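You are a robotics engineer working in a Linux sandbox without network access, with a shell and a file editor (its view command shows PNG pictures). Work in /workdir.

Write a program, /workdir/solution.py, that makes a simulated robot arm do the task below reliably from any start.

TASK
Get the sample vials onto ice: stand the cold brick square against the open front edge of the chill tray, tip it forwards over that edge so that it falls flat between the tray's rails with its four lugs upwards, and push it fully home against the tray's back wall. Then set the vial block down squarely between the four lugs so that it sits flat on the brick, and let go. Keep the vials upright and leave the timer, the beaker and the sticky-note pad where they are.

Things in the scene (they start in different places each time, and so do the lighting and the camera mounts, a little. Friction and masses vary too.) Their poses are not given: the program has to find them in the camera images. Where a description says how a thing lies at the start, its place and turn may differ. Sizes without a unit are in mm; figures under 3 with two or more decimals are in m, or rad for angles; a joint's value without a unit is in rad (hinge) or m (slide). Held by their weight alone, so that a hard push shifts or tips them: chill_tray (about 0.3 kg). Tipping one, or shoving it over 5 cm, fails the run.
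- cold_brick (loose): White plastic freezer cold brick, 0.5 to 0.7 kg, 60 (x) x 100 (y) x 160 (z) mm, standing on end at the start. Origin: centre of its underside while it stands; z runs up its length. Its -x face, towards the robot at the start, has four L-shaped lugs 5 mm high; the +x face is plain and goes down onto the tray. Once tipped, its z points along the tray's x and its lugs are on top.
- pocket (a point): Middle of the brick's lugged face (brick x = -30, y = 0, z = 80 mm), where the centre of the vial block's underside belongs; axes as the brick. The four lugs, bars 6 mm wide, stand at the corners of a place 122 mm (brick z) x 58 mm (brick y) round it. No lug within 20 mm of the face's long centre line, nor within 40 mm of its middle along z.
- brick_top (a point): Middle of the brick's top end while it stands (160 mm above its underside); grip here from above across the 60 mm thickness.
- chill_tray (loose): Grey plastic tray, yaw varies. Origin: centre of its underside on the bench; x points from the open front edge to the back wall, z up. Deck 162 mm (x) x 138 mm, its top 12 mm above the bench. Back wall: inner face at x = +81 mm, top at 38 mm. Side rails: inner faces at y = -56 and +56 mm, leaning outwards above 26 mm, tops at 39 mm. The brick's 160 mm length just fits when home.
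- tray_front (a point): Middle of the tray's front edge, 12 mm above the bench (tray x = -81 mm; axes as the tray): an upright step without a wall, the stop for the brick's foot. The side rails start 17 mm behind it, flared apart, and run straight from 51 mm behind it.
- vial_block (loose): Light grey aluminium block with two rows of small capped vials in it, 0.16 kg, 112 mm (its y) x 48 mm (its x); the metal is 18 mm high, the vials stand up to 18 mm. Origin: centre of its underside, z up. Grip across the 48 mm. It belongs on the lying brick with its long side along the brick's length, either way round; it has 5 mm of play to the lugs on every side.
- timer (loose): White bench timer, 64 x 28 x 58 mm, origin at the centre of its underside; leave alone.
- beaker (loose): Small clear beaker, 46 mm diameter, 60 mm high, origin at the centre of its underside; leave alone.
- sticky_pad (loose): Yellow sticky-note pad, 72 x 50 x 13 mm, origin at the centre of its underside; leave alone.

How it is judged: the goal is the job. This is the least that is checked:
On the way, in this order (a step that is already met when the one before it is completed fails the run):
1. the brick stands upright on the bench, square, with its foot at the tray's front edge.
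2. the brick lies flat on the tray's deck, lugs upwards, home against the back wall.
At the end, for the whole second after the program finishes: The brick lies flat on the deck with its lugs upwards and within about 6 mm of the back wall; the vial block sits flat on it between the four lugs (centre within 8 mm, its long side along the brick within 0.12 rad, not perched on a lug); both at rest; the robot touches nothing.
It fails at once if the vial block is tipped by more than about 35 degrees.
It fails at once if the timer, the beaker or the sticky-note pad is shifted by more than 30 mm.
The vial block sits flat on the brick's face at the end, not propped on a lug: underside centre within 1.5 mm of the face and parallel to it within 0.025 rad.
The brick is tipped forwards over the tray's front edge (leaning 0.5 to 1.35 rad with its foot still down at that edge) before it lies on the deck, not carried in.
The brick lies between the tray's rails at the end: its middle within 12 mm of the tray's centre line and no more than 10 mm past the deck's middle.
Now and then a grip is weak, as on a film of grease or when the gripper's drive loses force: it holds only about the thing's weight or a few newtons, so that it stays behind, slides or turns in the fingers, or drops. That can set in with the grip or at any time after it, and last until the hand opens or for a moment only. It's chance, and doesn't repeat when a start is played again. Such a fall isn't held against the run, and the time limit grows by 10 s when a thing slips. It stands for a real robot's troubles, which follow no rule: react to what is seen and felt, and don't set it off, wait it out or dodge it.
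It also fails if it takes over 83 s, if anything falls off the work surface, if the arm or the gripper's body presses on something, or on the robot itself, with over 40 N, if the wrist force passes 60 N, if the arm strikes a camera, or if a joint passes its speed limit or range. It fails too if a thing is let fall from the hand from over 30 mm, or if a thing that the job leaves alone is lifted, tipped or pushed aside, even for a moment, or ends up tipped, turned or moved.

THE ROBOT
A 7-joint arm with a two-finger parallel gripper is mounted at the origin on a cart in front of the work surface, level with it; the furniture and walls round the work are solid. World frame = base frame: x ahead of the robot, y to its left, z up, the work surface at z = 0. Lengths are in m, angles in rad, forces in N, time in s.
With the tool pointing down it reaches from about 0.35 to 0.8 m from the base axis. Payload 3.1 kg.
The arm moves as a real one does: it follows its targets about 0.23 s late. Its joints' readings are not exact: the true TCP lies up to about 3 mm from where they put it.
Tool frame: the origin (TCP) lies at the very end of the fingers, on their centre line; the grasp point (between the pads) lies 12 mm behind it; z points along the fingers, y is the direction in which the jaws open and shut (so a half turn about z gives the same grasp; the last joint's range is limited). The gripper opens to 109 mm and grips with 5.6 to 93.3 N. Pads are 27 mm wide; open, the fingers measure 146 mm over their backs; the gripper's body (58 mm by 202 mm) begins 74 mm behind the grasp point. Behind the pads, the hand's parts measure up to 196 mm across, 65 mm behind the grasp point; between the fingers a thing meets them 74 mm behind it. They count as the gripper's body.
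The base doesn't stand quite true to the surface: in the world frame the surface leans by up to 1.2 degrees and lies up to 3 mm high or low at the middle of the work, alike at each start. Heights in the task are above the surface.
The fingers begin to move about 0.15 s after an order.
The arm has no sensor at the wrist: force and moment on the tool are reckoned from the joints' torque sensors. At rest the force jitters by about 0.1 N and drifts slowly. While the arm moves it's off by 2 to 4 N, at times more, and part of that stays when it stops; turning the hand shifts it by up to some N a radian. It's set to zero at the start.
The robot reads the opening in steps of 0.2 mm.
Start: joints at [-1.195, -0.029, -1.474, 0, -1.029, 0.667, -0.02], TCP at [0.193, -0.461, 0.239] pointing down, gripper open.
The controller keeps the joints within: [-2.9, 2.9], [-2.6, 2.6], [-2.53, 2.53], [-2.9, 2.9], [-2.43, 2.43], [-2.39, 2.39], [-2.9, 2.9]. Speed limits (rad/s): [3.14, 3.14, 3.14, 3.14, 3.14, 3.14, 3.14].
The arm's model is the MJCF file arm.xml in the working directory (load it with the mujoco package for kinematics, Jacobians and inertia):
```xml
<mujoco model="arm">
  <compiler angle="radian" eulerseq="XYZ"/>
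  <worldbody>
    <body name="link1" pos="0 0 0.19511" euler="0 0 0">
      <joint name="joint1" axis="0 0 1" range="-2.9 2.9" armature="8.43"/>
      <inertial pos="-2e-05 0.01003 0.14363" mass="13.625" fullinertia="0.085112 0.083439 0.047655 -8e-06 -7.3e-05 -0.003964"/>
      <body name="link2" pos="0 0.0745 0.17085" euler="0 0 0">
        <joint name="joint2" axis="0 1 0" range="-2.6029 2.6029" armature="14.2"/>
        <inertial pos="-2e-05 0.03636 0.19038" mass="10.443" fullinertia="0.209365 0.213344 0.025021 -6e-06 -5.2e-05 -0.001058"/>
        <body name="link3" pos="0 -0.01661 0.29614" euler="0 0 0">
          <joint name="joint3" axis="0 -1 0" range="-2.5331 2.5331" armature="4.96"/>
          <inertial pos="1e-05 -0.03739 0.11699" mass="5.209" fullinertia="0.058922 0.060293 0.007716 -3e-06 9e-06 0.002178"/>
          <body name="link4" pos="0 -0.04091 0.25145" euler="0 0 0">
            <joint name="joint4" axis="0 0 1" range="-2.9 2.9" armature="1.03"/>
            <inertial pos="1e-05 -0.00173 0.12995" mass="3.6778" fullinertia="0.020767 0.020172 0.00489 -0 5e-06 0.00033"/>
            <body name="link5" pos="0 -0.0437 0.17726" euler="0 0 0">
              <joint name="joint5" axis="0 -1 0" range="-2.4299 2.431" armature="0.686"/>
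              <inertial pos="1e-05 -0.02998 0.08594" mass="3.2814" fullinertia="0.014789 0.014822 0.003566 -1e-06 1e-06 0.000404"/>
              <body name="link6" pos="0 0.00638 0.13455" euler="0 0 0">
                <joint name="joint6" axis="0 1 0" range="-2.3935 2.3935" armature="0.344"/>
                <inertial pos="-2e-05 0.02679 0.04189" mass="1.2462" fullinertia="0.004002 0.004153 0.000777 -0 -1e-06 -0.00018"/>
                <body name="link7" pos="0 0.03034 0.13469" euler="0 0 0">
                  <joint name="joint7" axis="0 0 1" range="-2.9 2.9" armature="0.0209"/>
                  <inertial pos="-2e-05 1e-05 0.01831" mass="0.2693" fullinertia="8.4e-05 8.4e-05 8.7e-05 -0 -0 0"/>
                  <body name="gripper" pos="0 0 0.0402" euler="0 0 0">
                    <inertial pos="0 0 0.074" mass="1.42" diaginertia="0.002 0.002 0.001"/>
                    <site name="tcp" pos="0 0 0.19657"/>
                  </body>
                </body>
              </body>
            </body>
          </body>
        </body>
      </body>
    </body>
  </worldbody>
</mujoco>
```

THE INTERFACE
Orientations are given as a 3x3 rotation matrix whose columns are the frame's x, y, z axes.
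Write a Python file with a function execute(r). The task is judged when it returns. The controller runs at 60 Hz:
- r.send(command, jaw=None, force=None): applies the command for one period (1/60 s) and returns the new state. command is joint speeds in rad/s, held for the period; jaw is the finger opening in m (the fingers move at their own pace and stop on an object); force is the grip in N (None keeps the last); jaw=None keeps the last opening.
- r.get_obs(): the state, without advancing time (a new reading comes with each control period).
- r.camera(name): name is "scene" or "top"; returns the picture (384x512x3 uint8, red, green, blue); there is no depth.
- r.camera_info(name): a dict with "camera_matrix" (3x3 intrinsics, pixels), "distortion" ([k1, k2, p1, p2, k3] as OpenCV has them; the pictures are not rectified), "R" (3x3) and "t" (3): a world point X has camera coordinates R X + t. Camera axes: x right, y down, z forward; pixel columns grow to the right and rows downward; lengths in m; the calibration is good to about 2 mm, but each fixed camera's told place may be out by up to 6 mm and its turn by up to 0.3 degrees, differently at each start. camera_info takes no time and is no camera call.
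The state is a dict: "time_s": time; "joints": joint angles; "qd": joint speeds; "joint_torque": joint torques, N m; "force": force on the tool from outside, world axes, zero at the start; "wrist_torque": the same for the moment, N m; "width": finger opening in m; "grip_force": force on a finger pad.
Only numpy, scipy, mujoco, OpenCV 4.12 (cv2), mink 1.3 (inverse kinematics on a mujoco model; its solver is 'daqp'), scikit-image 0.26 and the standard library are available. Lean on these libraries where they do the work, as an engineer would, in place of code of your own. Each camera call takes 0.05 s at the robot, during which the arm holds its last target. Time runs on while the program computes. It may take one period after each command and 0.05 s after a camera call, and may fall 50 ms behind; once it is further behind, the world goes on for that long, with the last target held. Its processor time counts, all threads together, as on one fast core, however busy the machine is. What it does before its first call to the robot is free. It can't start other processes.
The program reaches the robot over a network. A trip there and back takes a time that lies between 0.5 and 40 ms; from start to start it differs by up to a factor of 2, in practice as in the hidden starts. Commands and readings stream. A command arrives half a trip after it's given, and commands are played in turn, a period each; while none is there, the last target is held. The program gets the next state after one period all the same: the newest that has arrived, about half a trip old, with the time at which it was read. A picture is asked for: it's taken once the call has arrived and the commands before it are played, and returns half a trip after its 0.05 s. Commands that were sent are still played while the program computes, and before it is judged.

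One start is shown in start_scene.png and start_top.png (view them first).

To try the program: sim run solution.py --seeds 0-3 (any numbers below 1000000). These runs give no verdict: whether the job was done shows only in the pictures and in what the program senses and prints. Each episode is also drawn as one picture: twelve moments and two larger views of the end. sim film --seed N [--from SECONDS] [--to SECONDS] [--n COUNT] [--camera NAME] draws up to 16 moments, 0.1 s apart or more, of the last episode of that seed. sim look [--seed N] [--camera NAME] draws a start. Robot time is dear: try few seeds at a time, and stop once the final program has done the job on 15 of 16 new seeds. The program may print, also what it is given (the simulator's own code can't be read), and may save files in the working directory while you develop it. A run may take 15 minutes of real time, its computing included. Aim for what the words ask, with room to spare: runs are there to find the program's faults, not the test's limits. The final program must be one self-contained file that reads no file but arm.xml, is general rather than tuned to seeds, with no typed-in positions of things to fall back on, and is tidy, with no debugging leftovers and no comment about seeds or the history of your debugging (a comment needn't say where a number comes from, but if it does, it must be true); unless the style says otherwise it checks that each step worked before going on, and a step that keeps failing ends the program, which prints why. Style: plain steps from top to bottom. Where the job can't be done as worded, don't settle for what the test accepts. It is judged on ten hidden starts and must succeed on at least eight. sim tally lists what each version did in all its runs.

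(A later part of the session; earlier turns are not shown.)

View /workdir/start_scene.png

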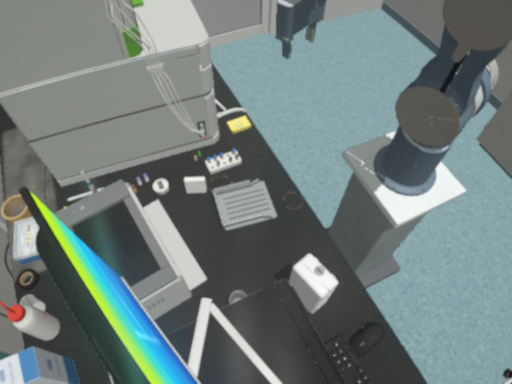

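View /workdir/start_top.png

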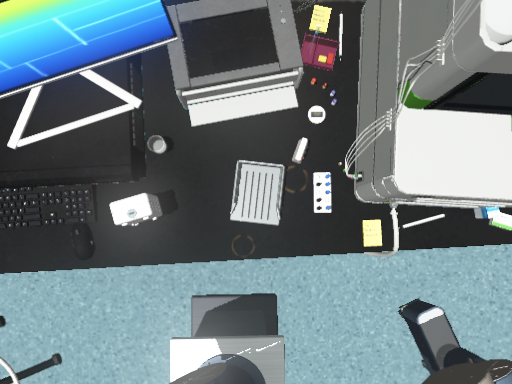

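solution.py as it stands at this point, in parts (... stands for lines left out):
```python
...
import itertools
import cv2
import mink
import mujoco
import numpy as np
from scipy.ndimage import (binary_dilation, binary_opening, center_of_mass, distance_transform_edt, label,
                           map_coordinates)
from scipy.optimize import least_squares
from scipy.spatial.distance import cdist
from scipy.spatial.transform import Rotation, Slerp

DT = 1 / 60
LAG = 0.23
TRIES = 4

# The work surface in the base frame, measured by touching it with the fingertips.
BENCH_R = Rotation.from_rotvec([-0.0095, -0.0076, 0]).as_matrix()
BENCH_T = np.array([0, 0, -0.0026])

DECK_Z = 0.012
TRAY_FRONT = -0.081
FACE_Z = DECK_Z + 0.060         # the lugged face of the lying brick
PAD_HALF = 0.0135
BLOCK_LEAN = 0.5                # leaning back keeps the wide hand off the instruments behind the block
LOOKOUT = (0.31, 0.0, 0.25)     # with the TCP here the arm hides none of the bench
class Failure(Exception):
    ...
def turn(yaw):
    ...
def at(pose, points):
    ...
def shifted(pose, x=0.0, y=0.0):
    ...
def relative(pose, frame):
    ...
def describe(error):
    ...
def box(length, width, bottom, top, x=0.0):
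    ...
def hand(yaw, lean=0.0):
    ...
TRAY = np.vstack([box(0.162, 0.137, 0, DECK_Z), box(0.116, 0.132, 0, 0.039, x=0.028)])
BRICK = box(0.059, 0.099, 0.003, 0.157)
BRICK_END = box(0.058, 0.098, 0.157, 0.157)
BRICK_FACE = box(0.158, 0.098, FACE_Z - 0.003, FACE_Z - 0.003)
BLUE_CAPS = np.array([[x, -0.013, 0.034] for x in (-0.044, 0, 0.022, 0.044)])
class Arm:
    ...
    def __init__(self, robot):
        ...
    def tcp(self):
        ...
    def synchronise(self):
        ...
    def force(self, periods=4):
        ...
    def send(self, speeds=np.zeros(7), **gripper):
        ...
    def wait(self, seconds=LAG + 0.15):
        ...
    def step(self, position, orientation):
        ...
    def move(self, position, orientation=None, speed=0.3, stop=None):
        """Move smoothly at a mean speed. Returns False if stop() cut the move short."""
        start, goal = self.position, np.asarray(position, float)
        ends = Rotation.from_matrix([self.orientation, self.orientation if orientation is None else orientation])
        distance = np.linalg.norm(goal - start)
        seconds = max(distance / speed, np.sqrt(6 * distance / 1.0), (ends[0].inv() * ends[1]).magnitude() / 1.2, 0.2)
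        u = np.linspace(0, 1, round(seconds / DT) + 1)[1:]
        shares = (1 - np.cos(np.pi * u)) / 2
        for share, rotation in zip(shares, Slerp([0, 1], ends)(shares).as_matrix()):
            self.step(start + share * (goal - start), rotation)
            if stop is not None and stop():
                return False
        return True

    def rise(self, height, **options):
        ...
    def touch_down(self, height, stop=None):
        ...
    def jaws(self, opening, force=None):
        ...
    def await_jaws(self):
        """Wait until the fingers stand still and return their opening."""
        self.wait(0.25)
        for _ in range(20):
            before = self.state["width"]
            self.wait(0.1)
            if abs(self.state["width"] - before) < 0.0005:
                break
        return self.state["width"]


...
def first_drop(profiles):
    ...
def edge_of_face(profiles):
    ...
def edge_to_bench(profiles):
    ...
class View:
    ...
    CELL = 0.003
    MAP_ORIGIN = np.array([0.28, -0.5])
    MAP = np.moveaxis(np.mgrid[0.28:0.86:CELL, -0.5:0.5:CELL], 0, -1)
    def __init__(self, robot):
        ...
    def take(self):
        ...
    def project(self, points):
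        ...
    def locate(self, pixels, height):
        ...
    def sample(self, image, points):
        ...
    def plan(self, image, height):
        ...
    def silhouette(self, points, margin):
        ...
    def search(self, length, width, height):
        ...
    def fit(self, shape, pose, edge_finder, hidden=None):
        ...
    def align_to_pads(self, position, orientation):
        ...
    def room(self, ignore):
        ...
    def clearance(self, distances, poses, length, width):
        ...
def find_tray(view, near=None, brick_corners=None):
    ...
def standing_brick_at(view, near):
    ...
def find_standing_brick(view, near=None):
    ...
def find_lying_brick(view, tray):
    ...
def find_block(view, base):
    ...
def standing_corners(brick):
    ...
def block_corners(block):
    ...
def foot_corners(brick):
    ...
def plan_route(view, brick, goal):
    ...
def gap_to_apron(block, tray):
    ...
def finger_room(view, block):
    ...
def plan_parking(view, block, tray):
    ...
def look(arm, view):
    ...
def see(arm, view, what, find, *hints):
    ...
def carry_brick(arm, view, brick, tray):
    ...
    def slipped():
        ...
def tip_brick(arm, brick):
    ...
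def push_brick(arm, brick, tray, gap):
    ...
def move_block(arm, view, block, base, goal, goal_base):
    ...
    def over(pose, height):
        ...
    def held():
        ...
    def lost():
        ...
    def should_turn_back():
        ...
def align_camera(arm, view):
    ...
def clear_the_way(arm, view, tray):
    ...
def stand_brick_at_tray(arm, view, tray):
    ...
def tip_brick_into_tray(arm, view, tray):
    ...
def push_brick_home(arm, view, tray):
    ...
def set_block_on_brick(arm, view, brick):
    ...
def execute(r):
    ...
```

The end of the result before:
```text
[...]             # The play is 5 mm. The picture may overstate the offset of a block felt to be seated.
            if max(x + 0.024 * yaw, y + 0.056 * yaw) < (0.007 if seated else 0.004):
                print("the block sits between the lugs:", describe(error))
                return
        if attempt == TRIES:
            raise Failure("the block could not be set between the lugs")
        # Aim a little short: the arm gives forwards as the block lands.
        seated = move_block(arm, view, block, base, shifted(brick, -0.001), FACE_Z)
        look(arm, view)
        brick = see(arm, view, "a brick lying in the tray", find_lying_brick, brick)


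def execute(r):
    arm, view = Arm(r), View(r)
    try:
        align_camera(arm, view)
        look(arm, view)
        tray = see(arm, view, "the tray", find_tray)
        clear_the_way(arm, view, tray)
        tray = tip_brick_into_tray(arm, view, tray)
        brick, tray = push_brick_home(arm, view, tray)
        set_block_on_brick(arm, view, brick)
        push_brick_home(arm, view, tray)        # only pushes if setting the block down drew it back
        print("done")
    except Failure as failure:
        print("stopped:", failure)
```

```bash
cd /workdir; python - <<'E'
s=open('solution.py').read()
def rep(a,b):
    global s
    assert a in s,a
    s=s.replace(a,b)
rep('"""Wait until the fingers stand still and return their opening."""','"""Wait until the fingers stand still."""')
rep('''                break
        return self.state["width"]
''','''                return
''')
rep('''        seconds = max(distance / speed, np.sqrt(6 * distance / 1.0), (ends[0].inv() * ends[1]).magnitude() / 1.2, 0.2)
''','''        angle = (ends[0].inv() * ends[1]).magnitude()
        seconds = max(distance / speed, np.sqrt(5 * distance / ACCELERATION), angle / TURN_RATE, 0.2)
''')
rep("TRIES = 4\n","ACCELERATION = 0.83\nTURN_RATE = 1.2\nTRIES = 4\n")
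rep("LAG = 0.23\n","LAG = 0.23                      # how late the arm follows its targets\n")
open('solution.py','w').write(s)
E
sed -n 318,378p solution.py; sim run solution.py --seeds 2000-2007 | tee dev/final1.txt
```

```text
        seen = tip + orientation @ [0, (column - n) * cell, (row - n) * cell]
        shift = self.locate(self.project([seen]), tip[2])[0] - tip
        if score < 0.6:
            return False
        self.t = self.t + self.R @ shift
        return True

    def room(self, ignore):
        """Maps of the distance to the nearest thing, bar a silhouette, and to the bench's edge."""
        floor = binary_opening(self.floor, np.ones((7, 7)))
        solid = binary_opening(self.contrast > 42, np.ones((3, 3)))     # not a stain
        sharp = cv2.morphologyEx(self.grey, cv2.MORPH_GRADIENT, np.ones((7, 7))) > 42      # not glare
        things = solid & (sharp | (self.contrast > 90)) & ~ignore & ~binary_dilation(floor, iterations=3)
        return [distance_transform_edt(self.plan(mask, 0) < 0.5) * self.CELL for mask in (things, floor)]

    def clearance(self, distances, poses, length, width):
        """Least value of a distance map over a rectangle, for each of many poses."""
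        u, v = np.meshgrid(np.linspace(-length / 2, length / 2, 7), np.linspace(-width / 2, width / 2, 7))
        x, y, yaw = np.moveaxis(np.asarray(poses, float)[..., None], -2, 0)
        u, v = u.ravel(), v.ravel()
        cells = [(x + u * np.cos(yaw) - v * np.sin(yaw) - self.MAP_ORIGIN[0]) / self.CELL,
                 (y + u * np.sin(yaw) + v * np.cos(yaw) - self.MAP_ORIGIN[1]) / self.CELL]
        return map_coordinates(distances, cells, order=1).min(axis=-1)


def find_tray(view, near=None, brick_corners=None):
    """Pose of the tray, else None. The brick with the given corners may hide part of it."""
    if near is None:
        near = shifted(view.search(0.168, 0.137, 0.025), -0.003)
    hidden = None if brick_corners is None else view.silhouette(brick_corners, 1)
    pose, match = view.fit(TRAY, near, edge_to_bench, hidden)
    return pose if match > 0.6 else None


def standing_brick_at(view, near):
    """Pose of the brick if it stands on end within a centimetre or so of `near`, else None."""
    pose, match = view.fit(BRICK_END, near, edge_of_face)
    if match < 0.8:     # side light can make the top end merge with the sides
        pose, match = max((pose, match), view.fit(BRICK, pose, edge_to_bench), key=lambda fit: fit[1])
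    return pose if match > 0.6 else None


def find_standing_brick(view, near=None):
    """Pose of the brick if it stands on end, else None. Looks everywhere if it is not at `near`."""
    pose = None if near is None else standing_brick_at(view, near)
    return standing_brick_at(view, view.search(0.060, 0.100, 0.160)) if pose is None else pose


def find_lying_brick(view, tray):
    """Pose of the brick if it lies along the tray, else None."""
    along = np.arange(-0.070, -0.160, -0.001)
    line = at(tray, np.column_stack([along, 0 * along, np.full_like(along, FACE_Z)]))
    foot = along[np.argmax(view.sample((view.grey < 110) | view.floor, line[None])[0] > 0.5)]
    fits = [view.fit(BRICK_FACE, shifted(tray, foot + 0.080, y), edge_of_face) for y in (0, -0.005, 0.005)]
    pose, match = max(fits, key=lambda fit: fit[1])
    return pose if match > 0.6 else None


def find_block(view, base):
    """Pose of the block from its row of blue caps, if it is upright at height `base`, else None.
    This also works on the white brick, where the block shows no outline."""
seed 2000: ran (47.93 s, 0.44 s of it while the program computed)
  peaks (forces smoothed over 0.04 s; joint_speed as a share of its limit): {'wrist_N': 11.83, 'joint_speed': 0.58}
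  printed:
    the brick stands at the tray's front edge: off by -2.3 mm along, -0.4 mm across, -0.001 rad
    the brick is home: 0.8 mm from the wall, -0.4 mm off the centre line
    the block sits between the lugs: off by 0.1 mm along, -0.9 mm across, -0.001 rad
    the brick is home: 0.9 mm from the wall, -0.4 mm off the centre line
    done
seed 2001: ran (46.32 s, 0.54 s of it while the program computed)
  peaks (forces smoothed over 0.04 s; joint_speed as a share of its limit): {'wrist_N': 11.6, 'joint_speed': 0.51}
  printed:
    the brick stands at the tray's front edge: off by -1.3 mm along, 2.0 mm across, 0.001 rad
    the brick is home: 0.5 mm from the wall, 3.0 mm off the centre line
    the block sits between the lugs: off by 2.8 mm along, -0.7 mm across, -0.006 rad
    the brick is home: 0.5 mm from the wall, 3.0 mm off the centre line
    done
seed 2002: ran (63.89 s, 0.61 s of it while the program computed)
  peaks (forces smoothed over 0.04 s; joint_speed as a share of its limit): {'wrist_N': 10.35, 'joint_speed': 0.68}
  printed:
    the block is in the brick's way: moving it aside
    the brick stands at the tray's front edge: off by -0.6 mm along, 1.0 mm across, 0.003 rad
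    the brick is home: 1.0 mm from the wall, 1.7 mm off the centre line
    the block sits between the lugs: off by 2.8 mm along, 1.6 mm across, 0.006 rad
    the brick is home: 0.9 mm from the wall, 1.7 mm off the centre line
    done
seed 2003: ran (47.66 s, 0.58 s of it while the program computed)
  peaks (forces smoothed over 0.04 s; joint_speed as a share of its limit): {'wrist_N': 9.74, 'joint_speed': 0.6}
  printed:
    the brick stands at the tray's front edge: off by -1.6 mm along, -1.4 mm across, -0.001 rad
    the brick is home: 0.8 mm from the wall, -1.5 mm off the centre line
    the block sits between the lugs: off by 0.1 mm along, -1.1 mm across, 0.001 rad
    the brick is home: 0.8 mm from the wall, -1.5 mm off the centre line
    done
seed 2004: ran (46.18 s, 0.36 s of it while the program computed)
  peaks (forces smoothed over 0.04 s; joint_speed as a share of its limit): {'wrist_N': 10.62, 'joint_speed': 0.54}
  printed:
    the brick stands at the tray's front edge: off by -2.6 mm along, 2.4 mm across, -0.001 rad
    the brick is home: 0.3 mm from the wall, 3.3 mm off the centre line
    the block sits between the lugs: off by 2.1 mm along, -0.2 mm across, -0.001 rad
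    the brick is home: 0.2 mm from the wall, 3.3 mm off the centre line
    done
seed 2005: ran (47.73 s, 0.65 s of it while the program computed)
  peaks (forces smoothed over 0.04 s; joint_speed as a share of its limit): {'wrist_N': 12.81, 'joint_speed': 0.56}
  printed:
    the brick stands at the tray's front edge: off by -0.8 mm along, -0.7 mm across, -0.001 rad
    the brick is home: 0.3 mm from the wall, 0.3 mm off the centre line
    the block sits between the lugs: off by -0.2 mm along, -0.6 mm across, 0.003 rad
    the brick is home: 0.4 mm from the wall, 0.3 mm off the centre line
    done
seed 2006: ran (47.71 s, 0.42 s of it while the program computed)
  peaks (forces smoothed over 0.04 s; joint_speed as a share of its limit): {'wrist_N': 14.88, 'joint_speed': 0.59}
  printed:
    the brick stands at the tray's front edge: off by -1.9 mm along, 0.1 mm across, 0.002 rad
    the brick is home: 0.6 mm from the wall, 1.2 mm off the centre line
    the block sits between the lugs: off by -0.8 mm along, -0.3 mm across, 0.001 rad
    the brick is home: 0.6 mm from the wall, 1.2 mm off the centre line
    done
seed 2007: ran (45.32 s, 0.49 s of it while the program computed)
  peaks (forces smoothed over 0.04 s; joint_speed as a share of its limit): {'wrist_N': 10.15, 'joint_speed': 0.74}
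  printed:
    the brick stands at the tray's front edge: off by -0.7 mm along, 0.3 mm across, 0.004 rad
    the brick is home: 1.0 mm from the wall, 1.6 mm off the centre line
    the block sits between the lugs: off by 0.2 mm along, 0.6 mm across, 0.005 rad
    the brick is home: 0.9 mm from the wall, 1.6 mm off the centre line
    done
seed 2000 drawn, picture: /workdir/pics/film_86_2000.png
seed 2001 drawn, picture: /workdir/pics/film_86_2001.png
seed 2002 drawn, picture: /workdir/pics/film_86_2002.png
seed 2003 drawn, picture: /workdir/pics/film_86_2003.png
seed 2004 drawn, picture: /workdir/pics/film_86_2004.png
seed 2005 drawn, picture: /workdir/pics/film_86_2005.png
seed 2006 drawn, picture: /workdir/pics/film_86_2006.png
seed 2007 drawn, picture: /workdir/pics/film_86_2007.png
8 run
```

```bash
cd /workdir; sim run solution.py --seeds 2008-2015 | tee dev/final2.txt
```

View /workdir/pics/film_86_2002.png

```text
seed 2008: ran (46.48 s, 0.62 s of it while the program computed)
  peaks (forces smoothed over 0.04 s; joint_speed as a share of its limit): {'wrist_N': 8.57, 'joint_speed': 0.63}
  printed:
    the brick stands at the tray's front edge: off by -0.9 mm along, 3.4 mm across, 0.000 rad
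    the brick is home: 0.5 mm from the wall, 3.1 mm off the centre line
    the block sits between the lugs: off by 0.7 mm along, 0.3 mm across, 0.005 rad
    the brick is home: 0.5 mm from the wall, 3.1 mm off the centre line
    done
seed 2009: ran (47.33 s, 0.33 s of it while the program computed)
  peaks (forces smoothed over 0.04 s; joint_speed as a share of its limit): {'wrist_N': 7.95, 'joint_speed': 0.68}
  printed:
    the brick stands at the tray's front edge: off by -1.1 mm along, 1.4 mm across, 0.001 rad
    the brick is home: 0.6 mm from the wall, 1.7 mm off the centre line
    the block sits between the lugs: off by 1.8 mm along, 1.0 mm across, 0.002 rad
    the brick is home: 0.6 mm from the wall, 1.7 mm off the centre line
    done
seed 2010: ran (61.41 s, 0.41 s of it while the program computed)
  peaks (forces smoothed over 0.04 s; joint_speed as a share of its limit): {'wrist_N': 12.02, 'joint_speed': 0.55}
  printed:
    the brick stands at the tray's front edge: off by -1.5 mm along, -0.2 mm across, 0.002 rad
    the brick is home: 1.2 mm from the wall, 0.2 mm off the centre line
    the block slipped in the fingers
    the block sits between the lugs: off by -0.4 mm along, 0.7 mm across, 0.004 rad
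    the brick is home: 1.2 mm from the wall, 0.2 mm off the centre line
    done
seed 2011: ran (47.75 s, 0.29 s of it while the program computed)
  peaks (forces smoothed over 0.04 s; joint_speed as a share of its limit): {'wrist_N': 10.72, 'joint_speed': 0.61}
  printed:
    the brick stands at the tray's front edge: off by -1.7 mm along, -0.6 mm across, 0.002 rad
    the brick is home: 0.4 mm from the wall, -0.6 mm off the centre line
    the block sits between the lugs: off by -0.4 mm along, -0.1 mm across, 0.010 rad
    the brick is home: 0.4 mm from the wall, -0.6 mm off the centre line
    done
seed 2012: ran (59.13 s, 0.68 s of it while the program computed)
  peaks (forces smoothed over 0.04 s; joint_speed as a share of its limit): {'wrist_N': 10.47, 'joint_speed': 0.59}
  printed:
    the brick stands at the tray's front edge: off by -0.3 mm along, 1.9 mm across, 0.002 rad
    the brick is home: 0.3 mm from the wall, 2.7 mm off the centre line
    the block slipped in the fingers
    the block sits between the lugs: off by 4.5 mm along, 0.0 mm across, 0.002 rad
    the brick is home: 0.4 mm from the wall, 2.2 mm off the centre line
    done
seed 2013: ran (46.35 s, 0.39 s of it while the program computed)
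  peaks (forces smoothed over 0.04 s; joint_speed as a share of its limit): {'wrist_N': 11.28, 'joint_speed': 0.66}
  printed:
    the brick stands at the tray's front edge: off by -1.7 mm along, 1.2 mm across, -0.001 rad
    the brick is home: 0.5 mm from the wall, 0.9 mm off the centre line
    the block sits between the lugs: off by 0.4 mm along, -0.8 mm across, -0.008 rad
    the brick is home: 0.5 mm from the wall, 0.9 mm off the centre line
    done
seed 2014: ran (47.03 s, 0.36 s of it while the program computed)
  peaks (forces smoothed over 0.04 s; joint_speed as a share of its limit): {'wrist_N': 11.12, 'joint_speed': 0.52}
  printed:
    the brick stands at the tray's front edge: off by -1.1 mm along, 0.2 mm across, -0.004 rad
    the brick is home: 0.5 mm from the wall, 0.1 mm off the centre line
    the block sits between the lugs: off by -1.1 mm along, 0.3 mm across, 0.011 rad
    the brick is home: 0.5 mm from the wall, 0.1 mm off the centre line
    done
seed 2015: ran (47.22 s, 0.55 s of it while the program computed)
  peaks (forces smoothed over 0.04 s; joint_speed as a share of its limit): {'wrist_N': 7.18, 'joint_speed': 0.62}
  printed:
    the brick stands at the tray's front edge: off by -0.5 mm along, 0.4 mm across, 0.000 rad
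    the brick is home: 0.2 mm from the wall, -0.2 mm off the centre line
    the block sits between the lugs: off by 0.8 mm along, -0.2 mm across, 0.003 rad
    the brick is home: 0.2 mm from the wall, -0.2 mm off the centre line
    done
seed 2008 drawn, picture: /workdir/pics/film_94_2008.png
seed 2009 drawn, picture: /workdir/pics/film_94_2009.png
seed 2010 drawn, picture: /workdir/pics/film_94_2010.png
seed 2011 drawn, picture: /workdir/pics/film_94_2011.png
seed 2012 drawn, picture: /workdir/pics/film_94_2012.png
seed 2013 drawn, picture: /workdir/pics/film_94_2013.png
seed 2014 drawn, picture: /workdir/pics/film_94_2014.png
seed 2015 drawn, picture: /workdir/pics/film_94_2015.png
8 run
```

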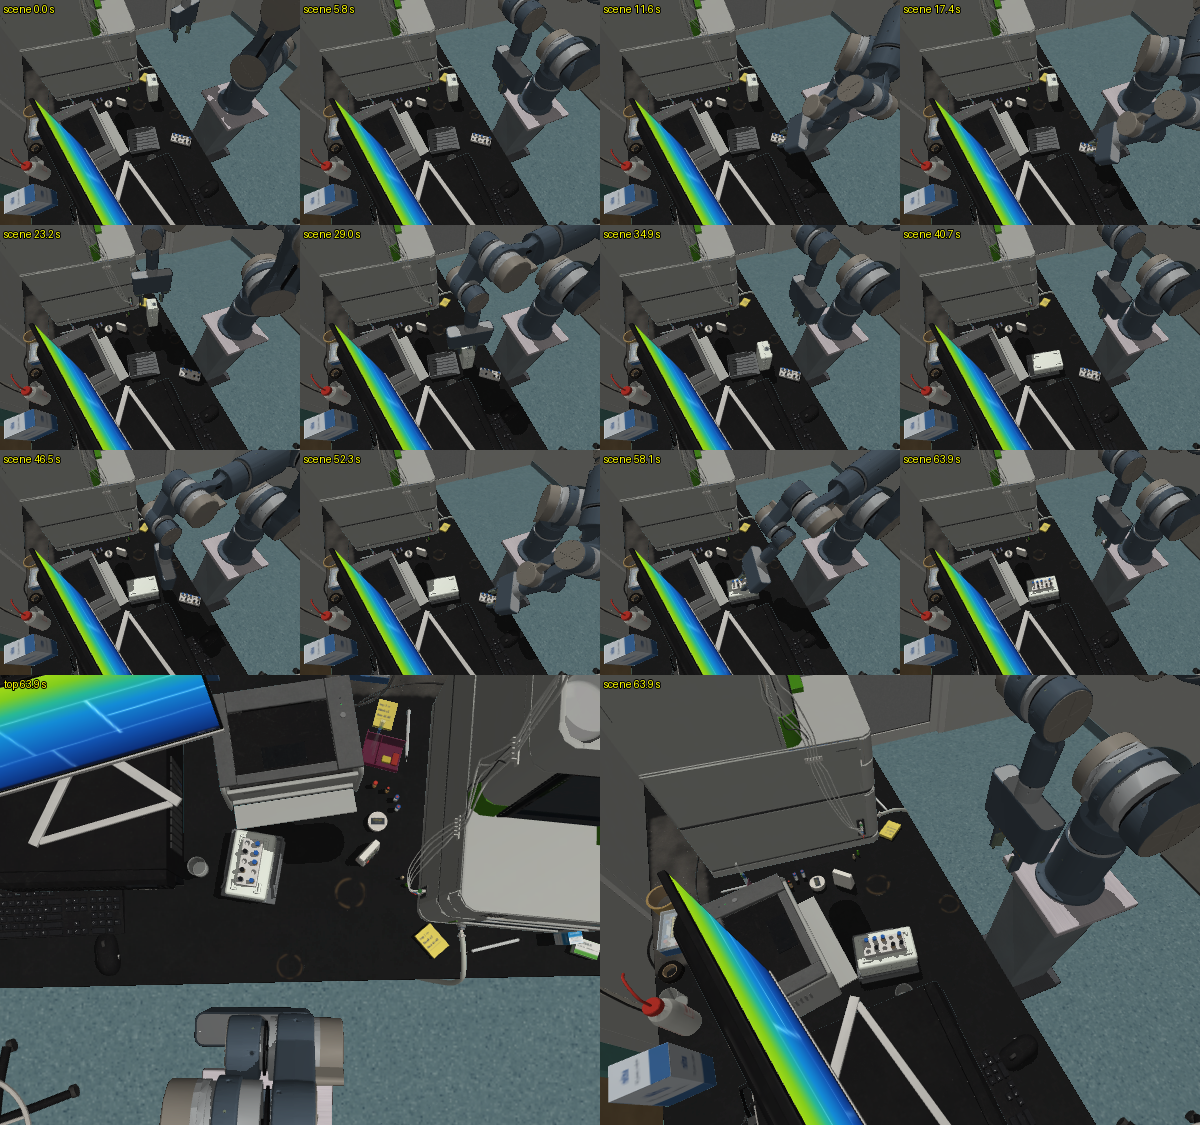

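```bash
cd /workdir; python - <<'E'
import cv2,glob,numpy as np
t=[]
for s in range(2000,2016):
    i=cv2.imread(glob.glob('pics/film_*_%d.png'%s)[0]); a=np.hstack([i[810:965,195:350],i[855:1010,820:975]])
    a=cv2.resize(a,None,fx=1.55,fy=1.55,interpolation=cv2.INTER_CUBIC); cv2.putText(a,str(s),(3,15),0,.55,(0,255,255),1); t.append(a)
cv2.imwrite('pics/z3.png',np.vstack([np.hstack(t[i:i+4]) for i in range(0,16,4)]))
i=cv2.imread('pics/film_94_2012.png'); cv2.imwrite('pics/z2.png',cv2.resize(np.hstack([i[820:960,205:345],i[865:1005,830:970]]),None,fx=6.5,fy=6.5,interpolation=cv2.INTER_CUBIC))
E
sim film --seed 2012 --from 37 --to 57 --n 16 --camera scene; sim tally solution.py
```

View /workdir/pics/z3.png

View /workdir/pics/z2.png

```text
picture: /workdir/pics/part_1_2012.png
versions 1-2: 22 runs
version 3, dev/exp1.py: 1 runs, on seeds 19; peak wrist force 16 N, highest fall 0 mm, largest shift of a thing to be left alone 0 mm
version 4, dev/grab.py: 30 runs, on seeds 20-49; peak wrist force 1 N, highest fall 0 mm, largest shift of a thing to be left alone 0 mm
version 5, dev/rec.py: 1 runs, on seeds 8; peak wrist force 6 N, highest fall 2 mm, largest shift of a thing to be left alone 0 mm
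version 6, dev/rec.py: 3 runs, on seeds 1,12,37; peak wrist force 25 N, highest fall 2 mm, largest shift of a thing to be left alone 0 mm
version 7, dev/rec.py: 6 runs, on seeds 12,18,23,26,41,49; peak wrist force 22 N, highest fall 2 mm, largest shift of a thing to be left alone 0 mm
version 8, dev/rec.py: 2 runs, on seeds 18,20; peak wrist force 6 N, highest fall 1 mm, largest shift of a thing to be left alone 0 mm
version 9, dev/rec.py: 2 runs, on seeds 18,20; peak wrist force 50 N, highest fall 60 mm, largest shift of a thing to be left alone 0 mm
version 10, dev/rec.py: 2 runs, on seeds 3,5; peak wrist force 22 N, highest fall 10 mm, largest shift of a thing to be left alone 0 mm
version 11, dev/rec.py: 1 runs, on seeds 15; peak wrist force 40 N, highest fall 4 mm, largest shift of a thing to be left alone 0 mm
version 12, dev/rec.py: 2 runs, on seeds 7,46; peak wrist force 32 N, highest fall 48 mm, largest shift of a thing to be left alone 0 mm
version 13, dev/rec.py: 6 runs, on seeds 100-105; peak wrist force 11 N, highest fall 2 mm, largest shift of a thing to be left alone 0 mm
version 14, solution.py as it stands: 16 runs, on seeds 2000-2015; peak wrist force 15 N, highest fall 2 mm, largest shift of a thing to be left alone 0 mm
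```

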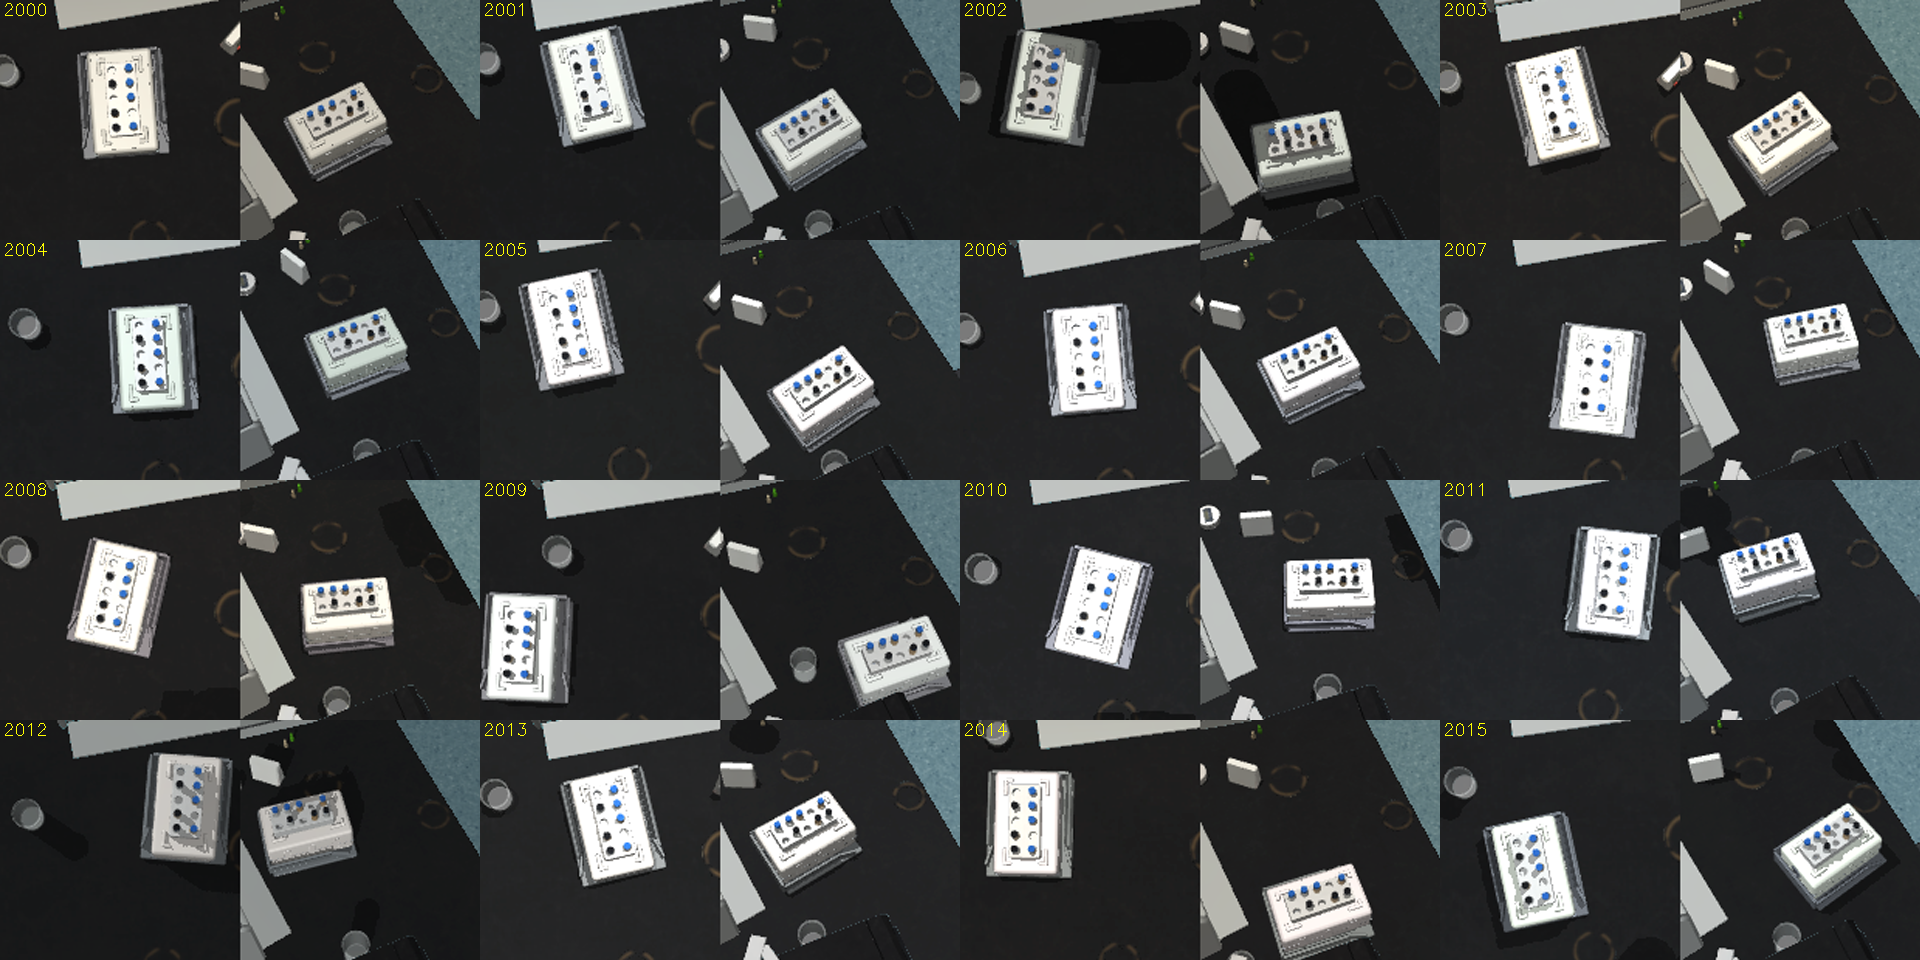

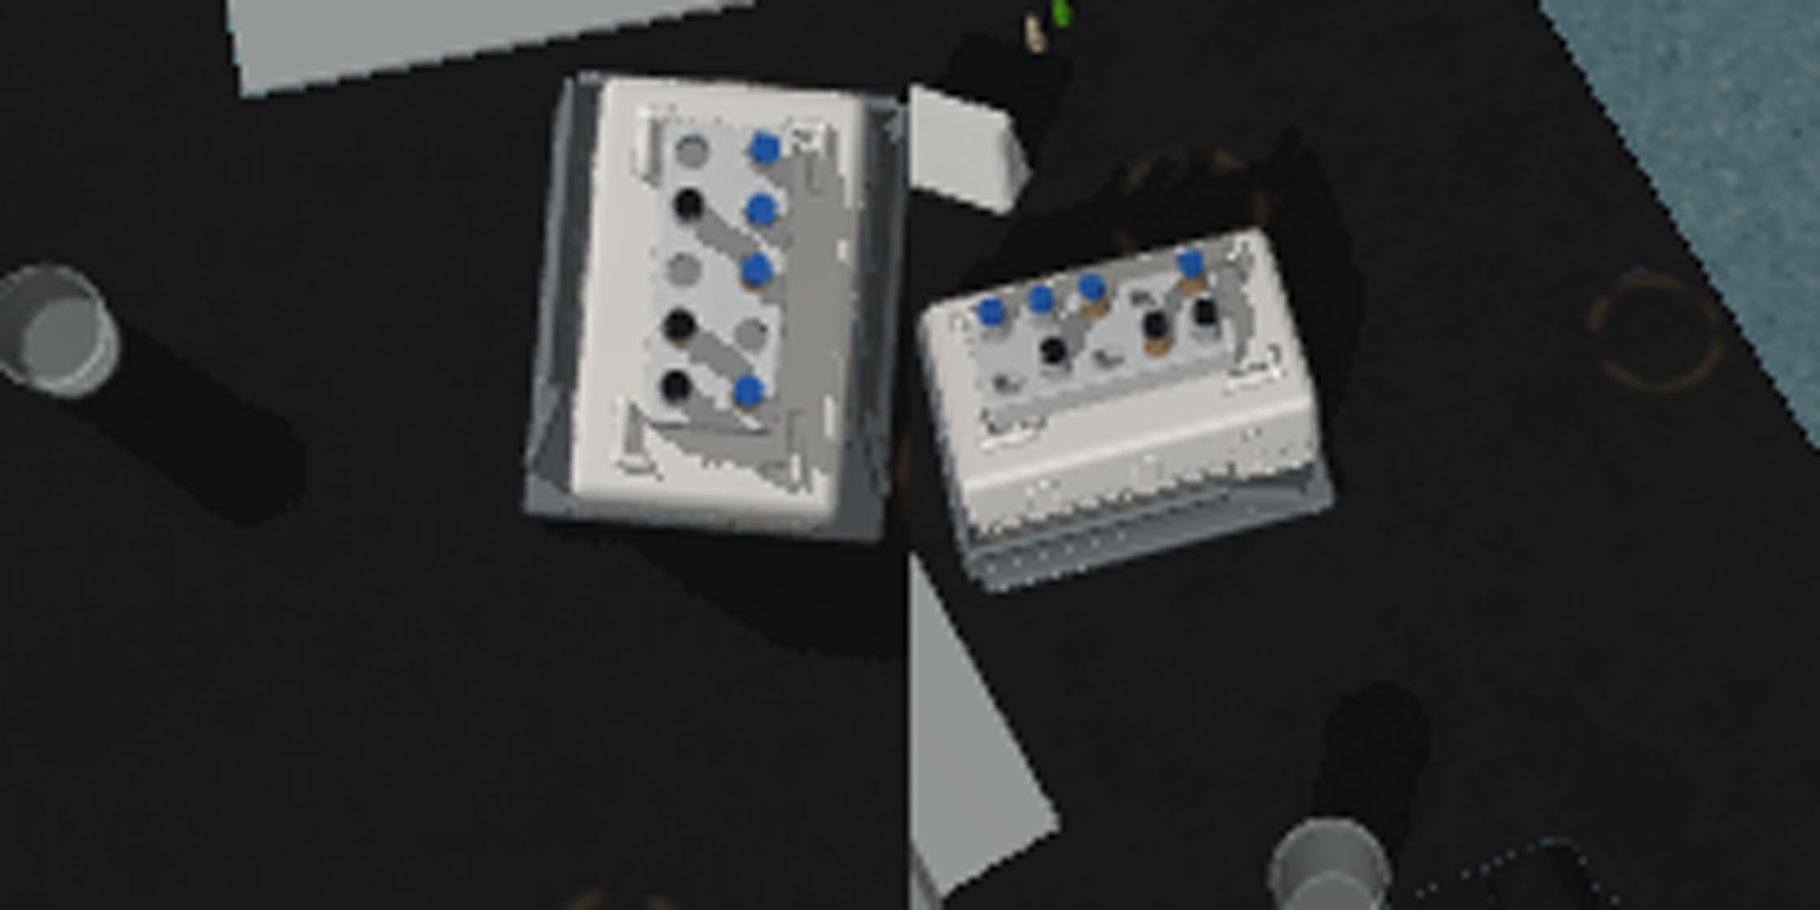

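View /workdir/pics/part_1_2012.png

```bash
cd /workdir; grep -n -i -E 'seed|#D|debug|open\(' solution.py; wc -l solution.py; ls
```

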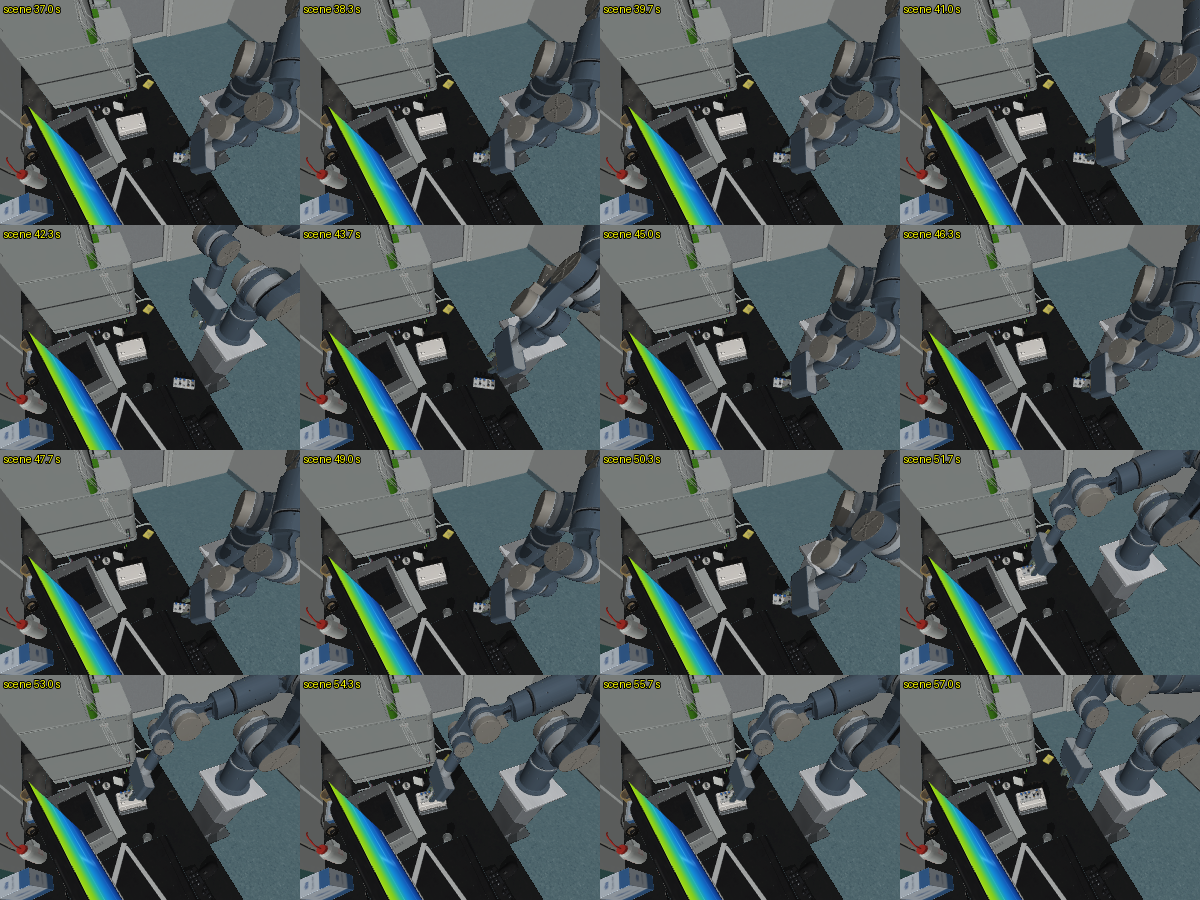

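```text
726 solution.py
arm.xml
data
dev
pics
solution.py
start_scene.png
start_top.png
```

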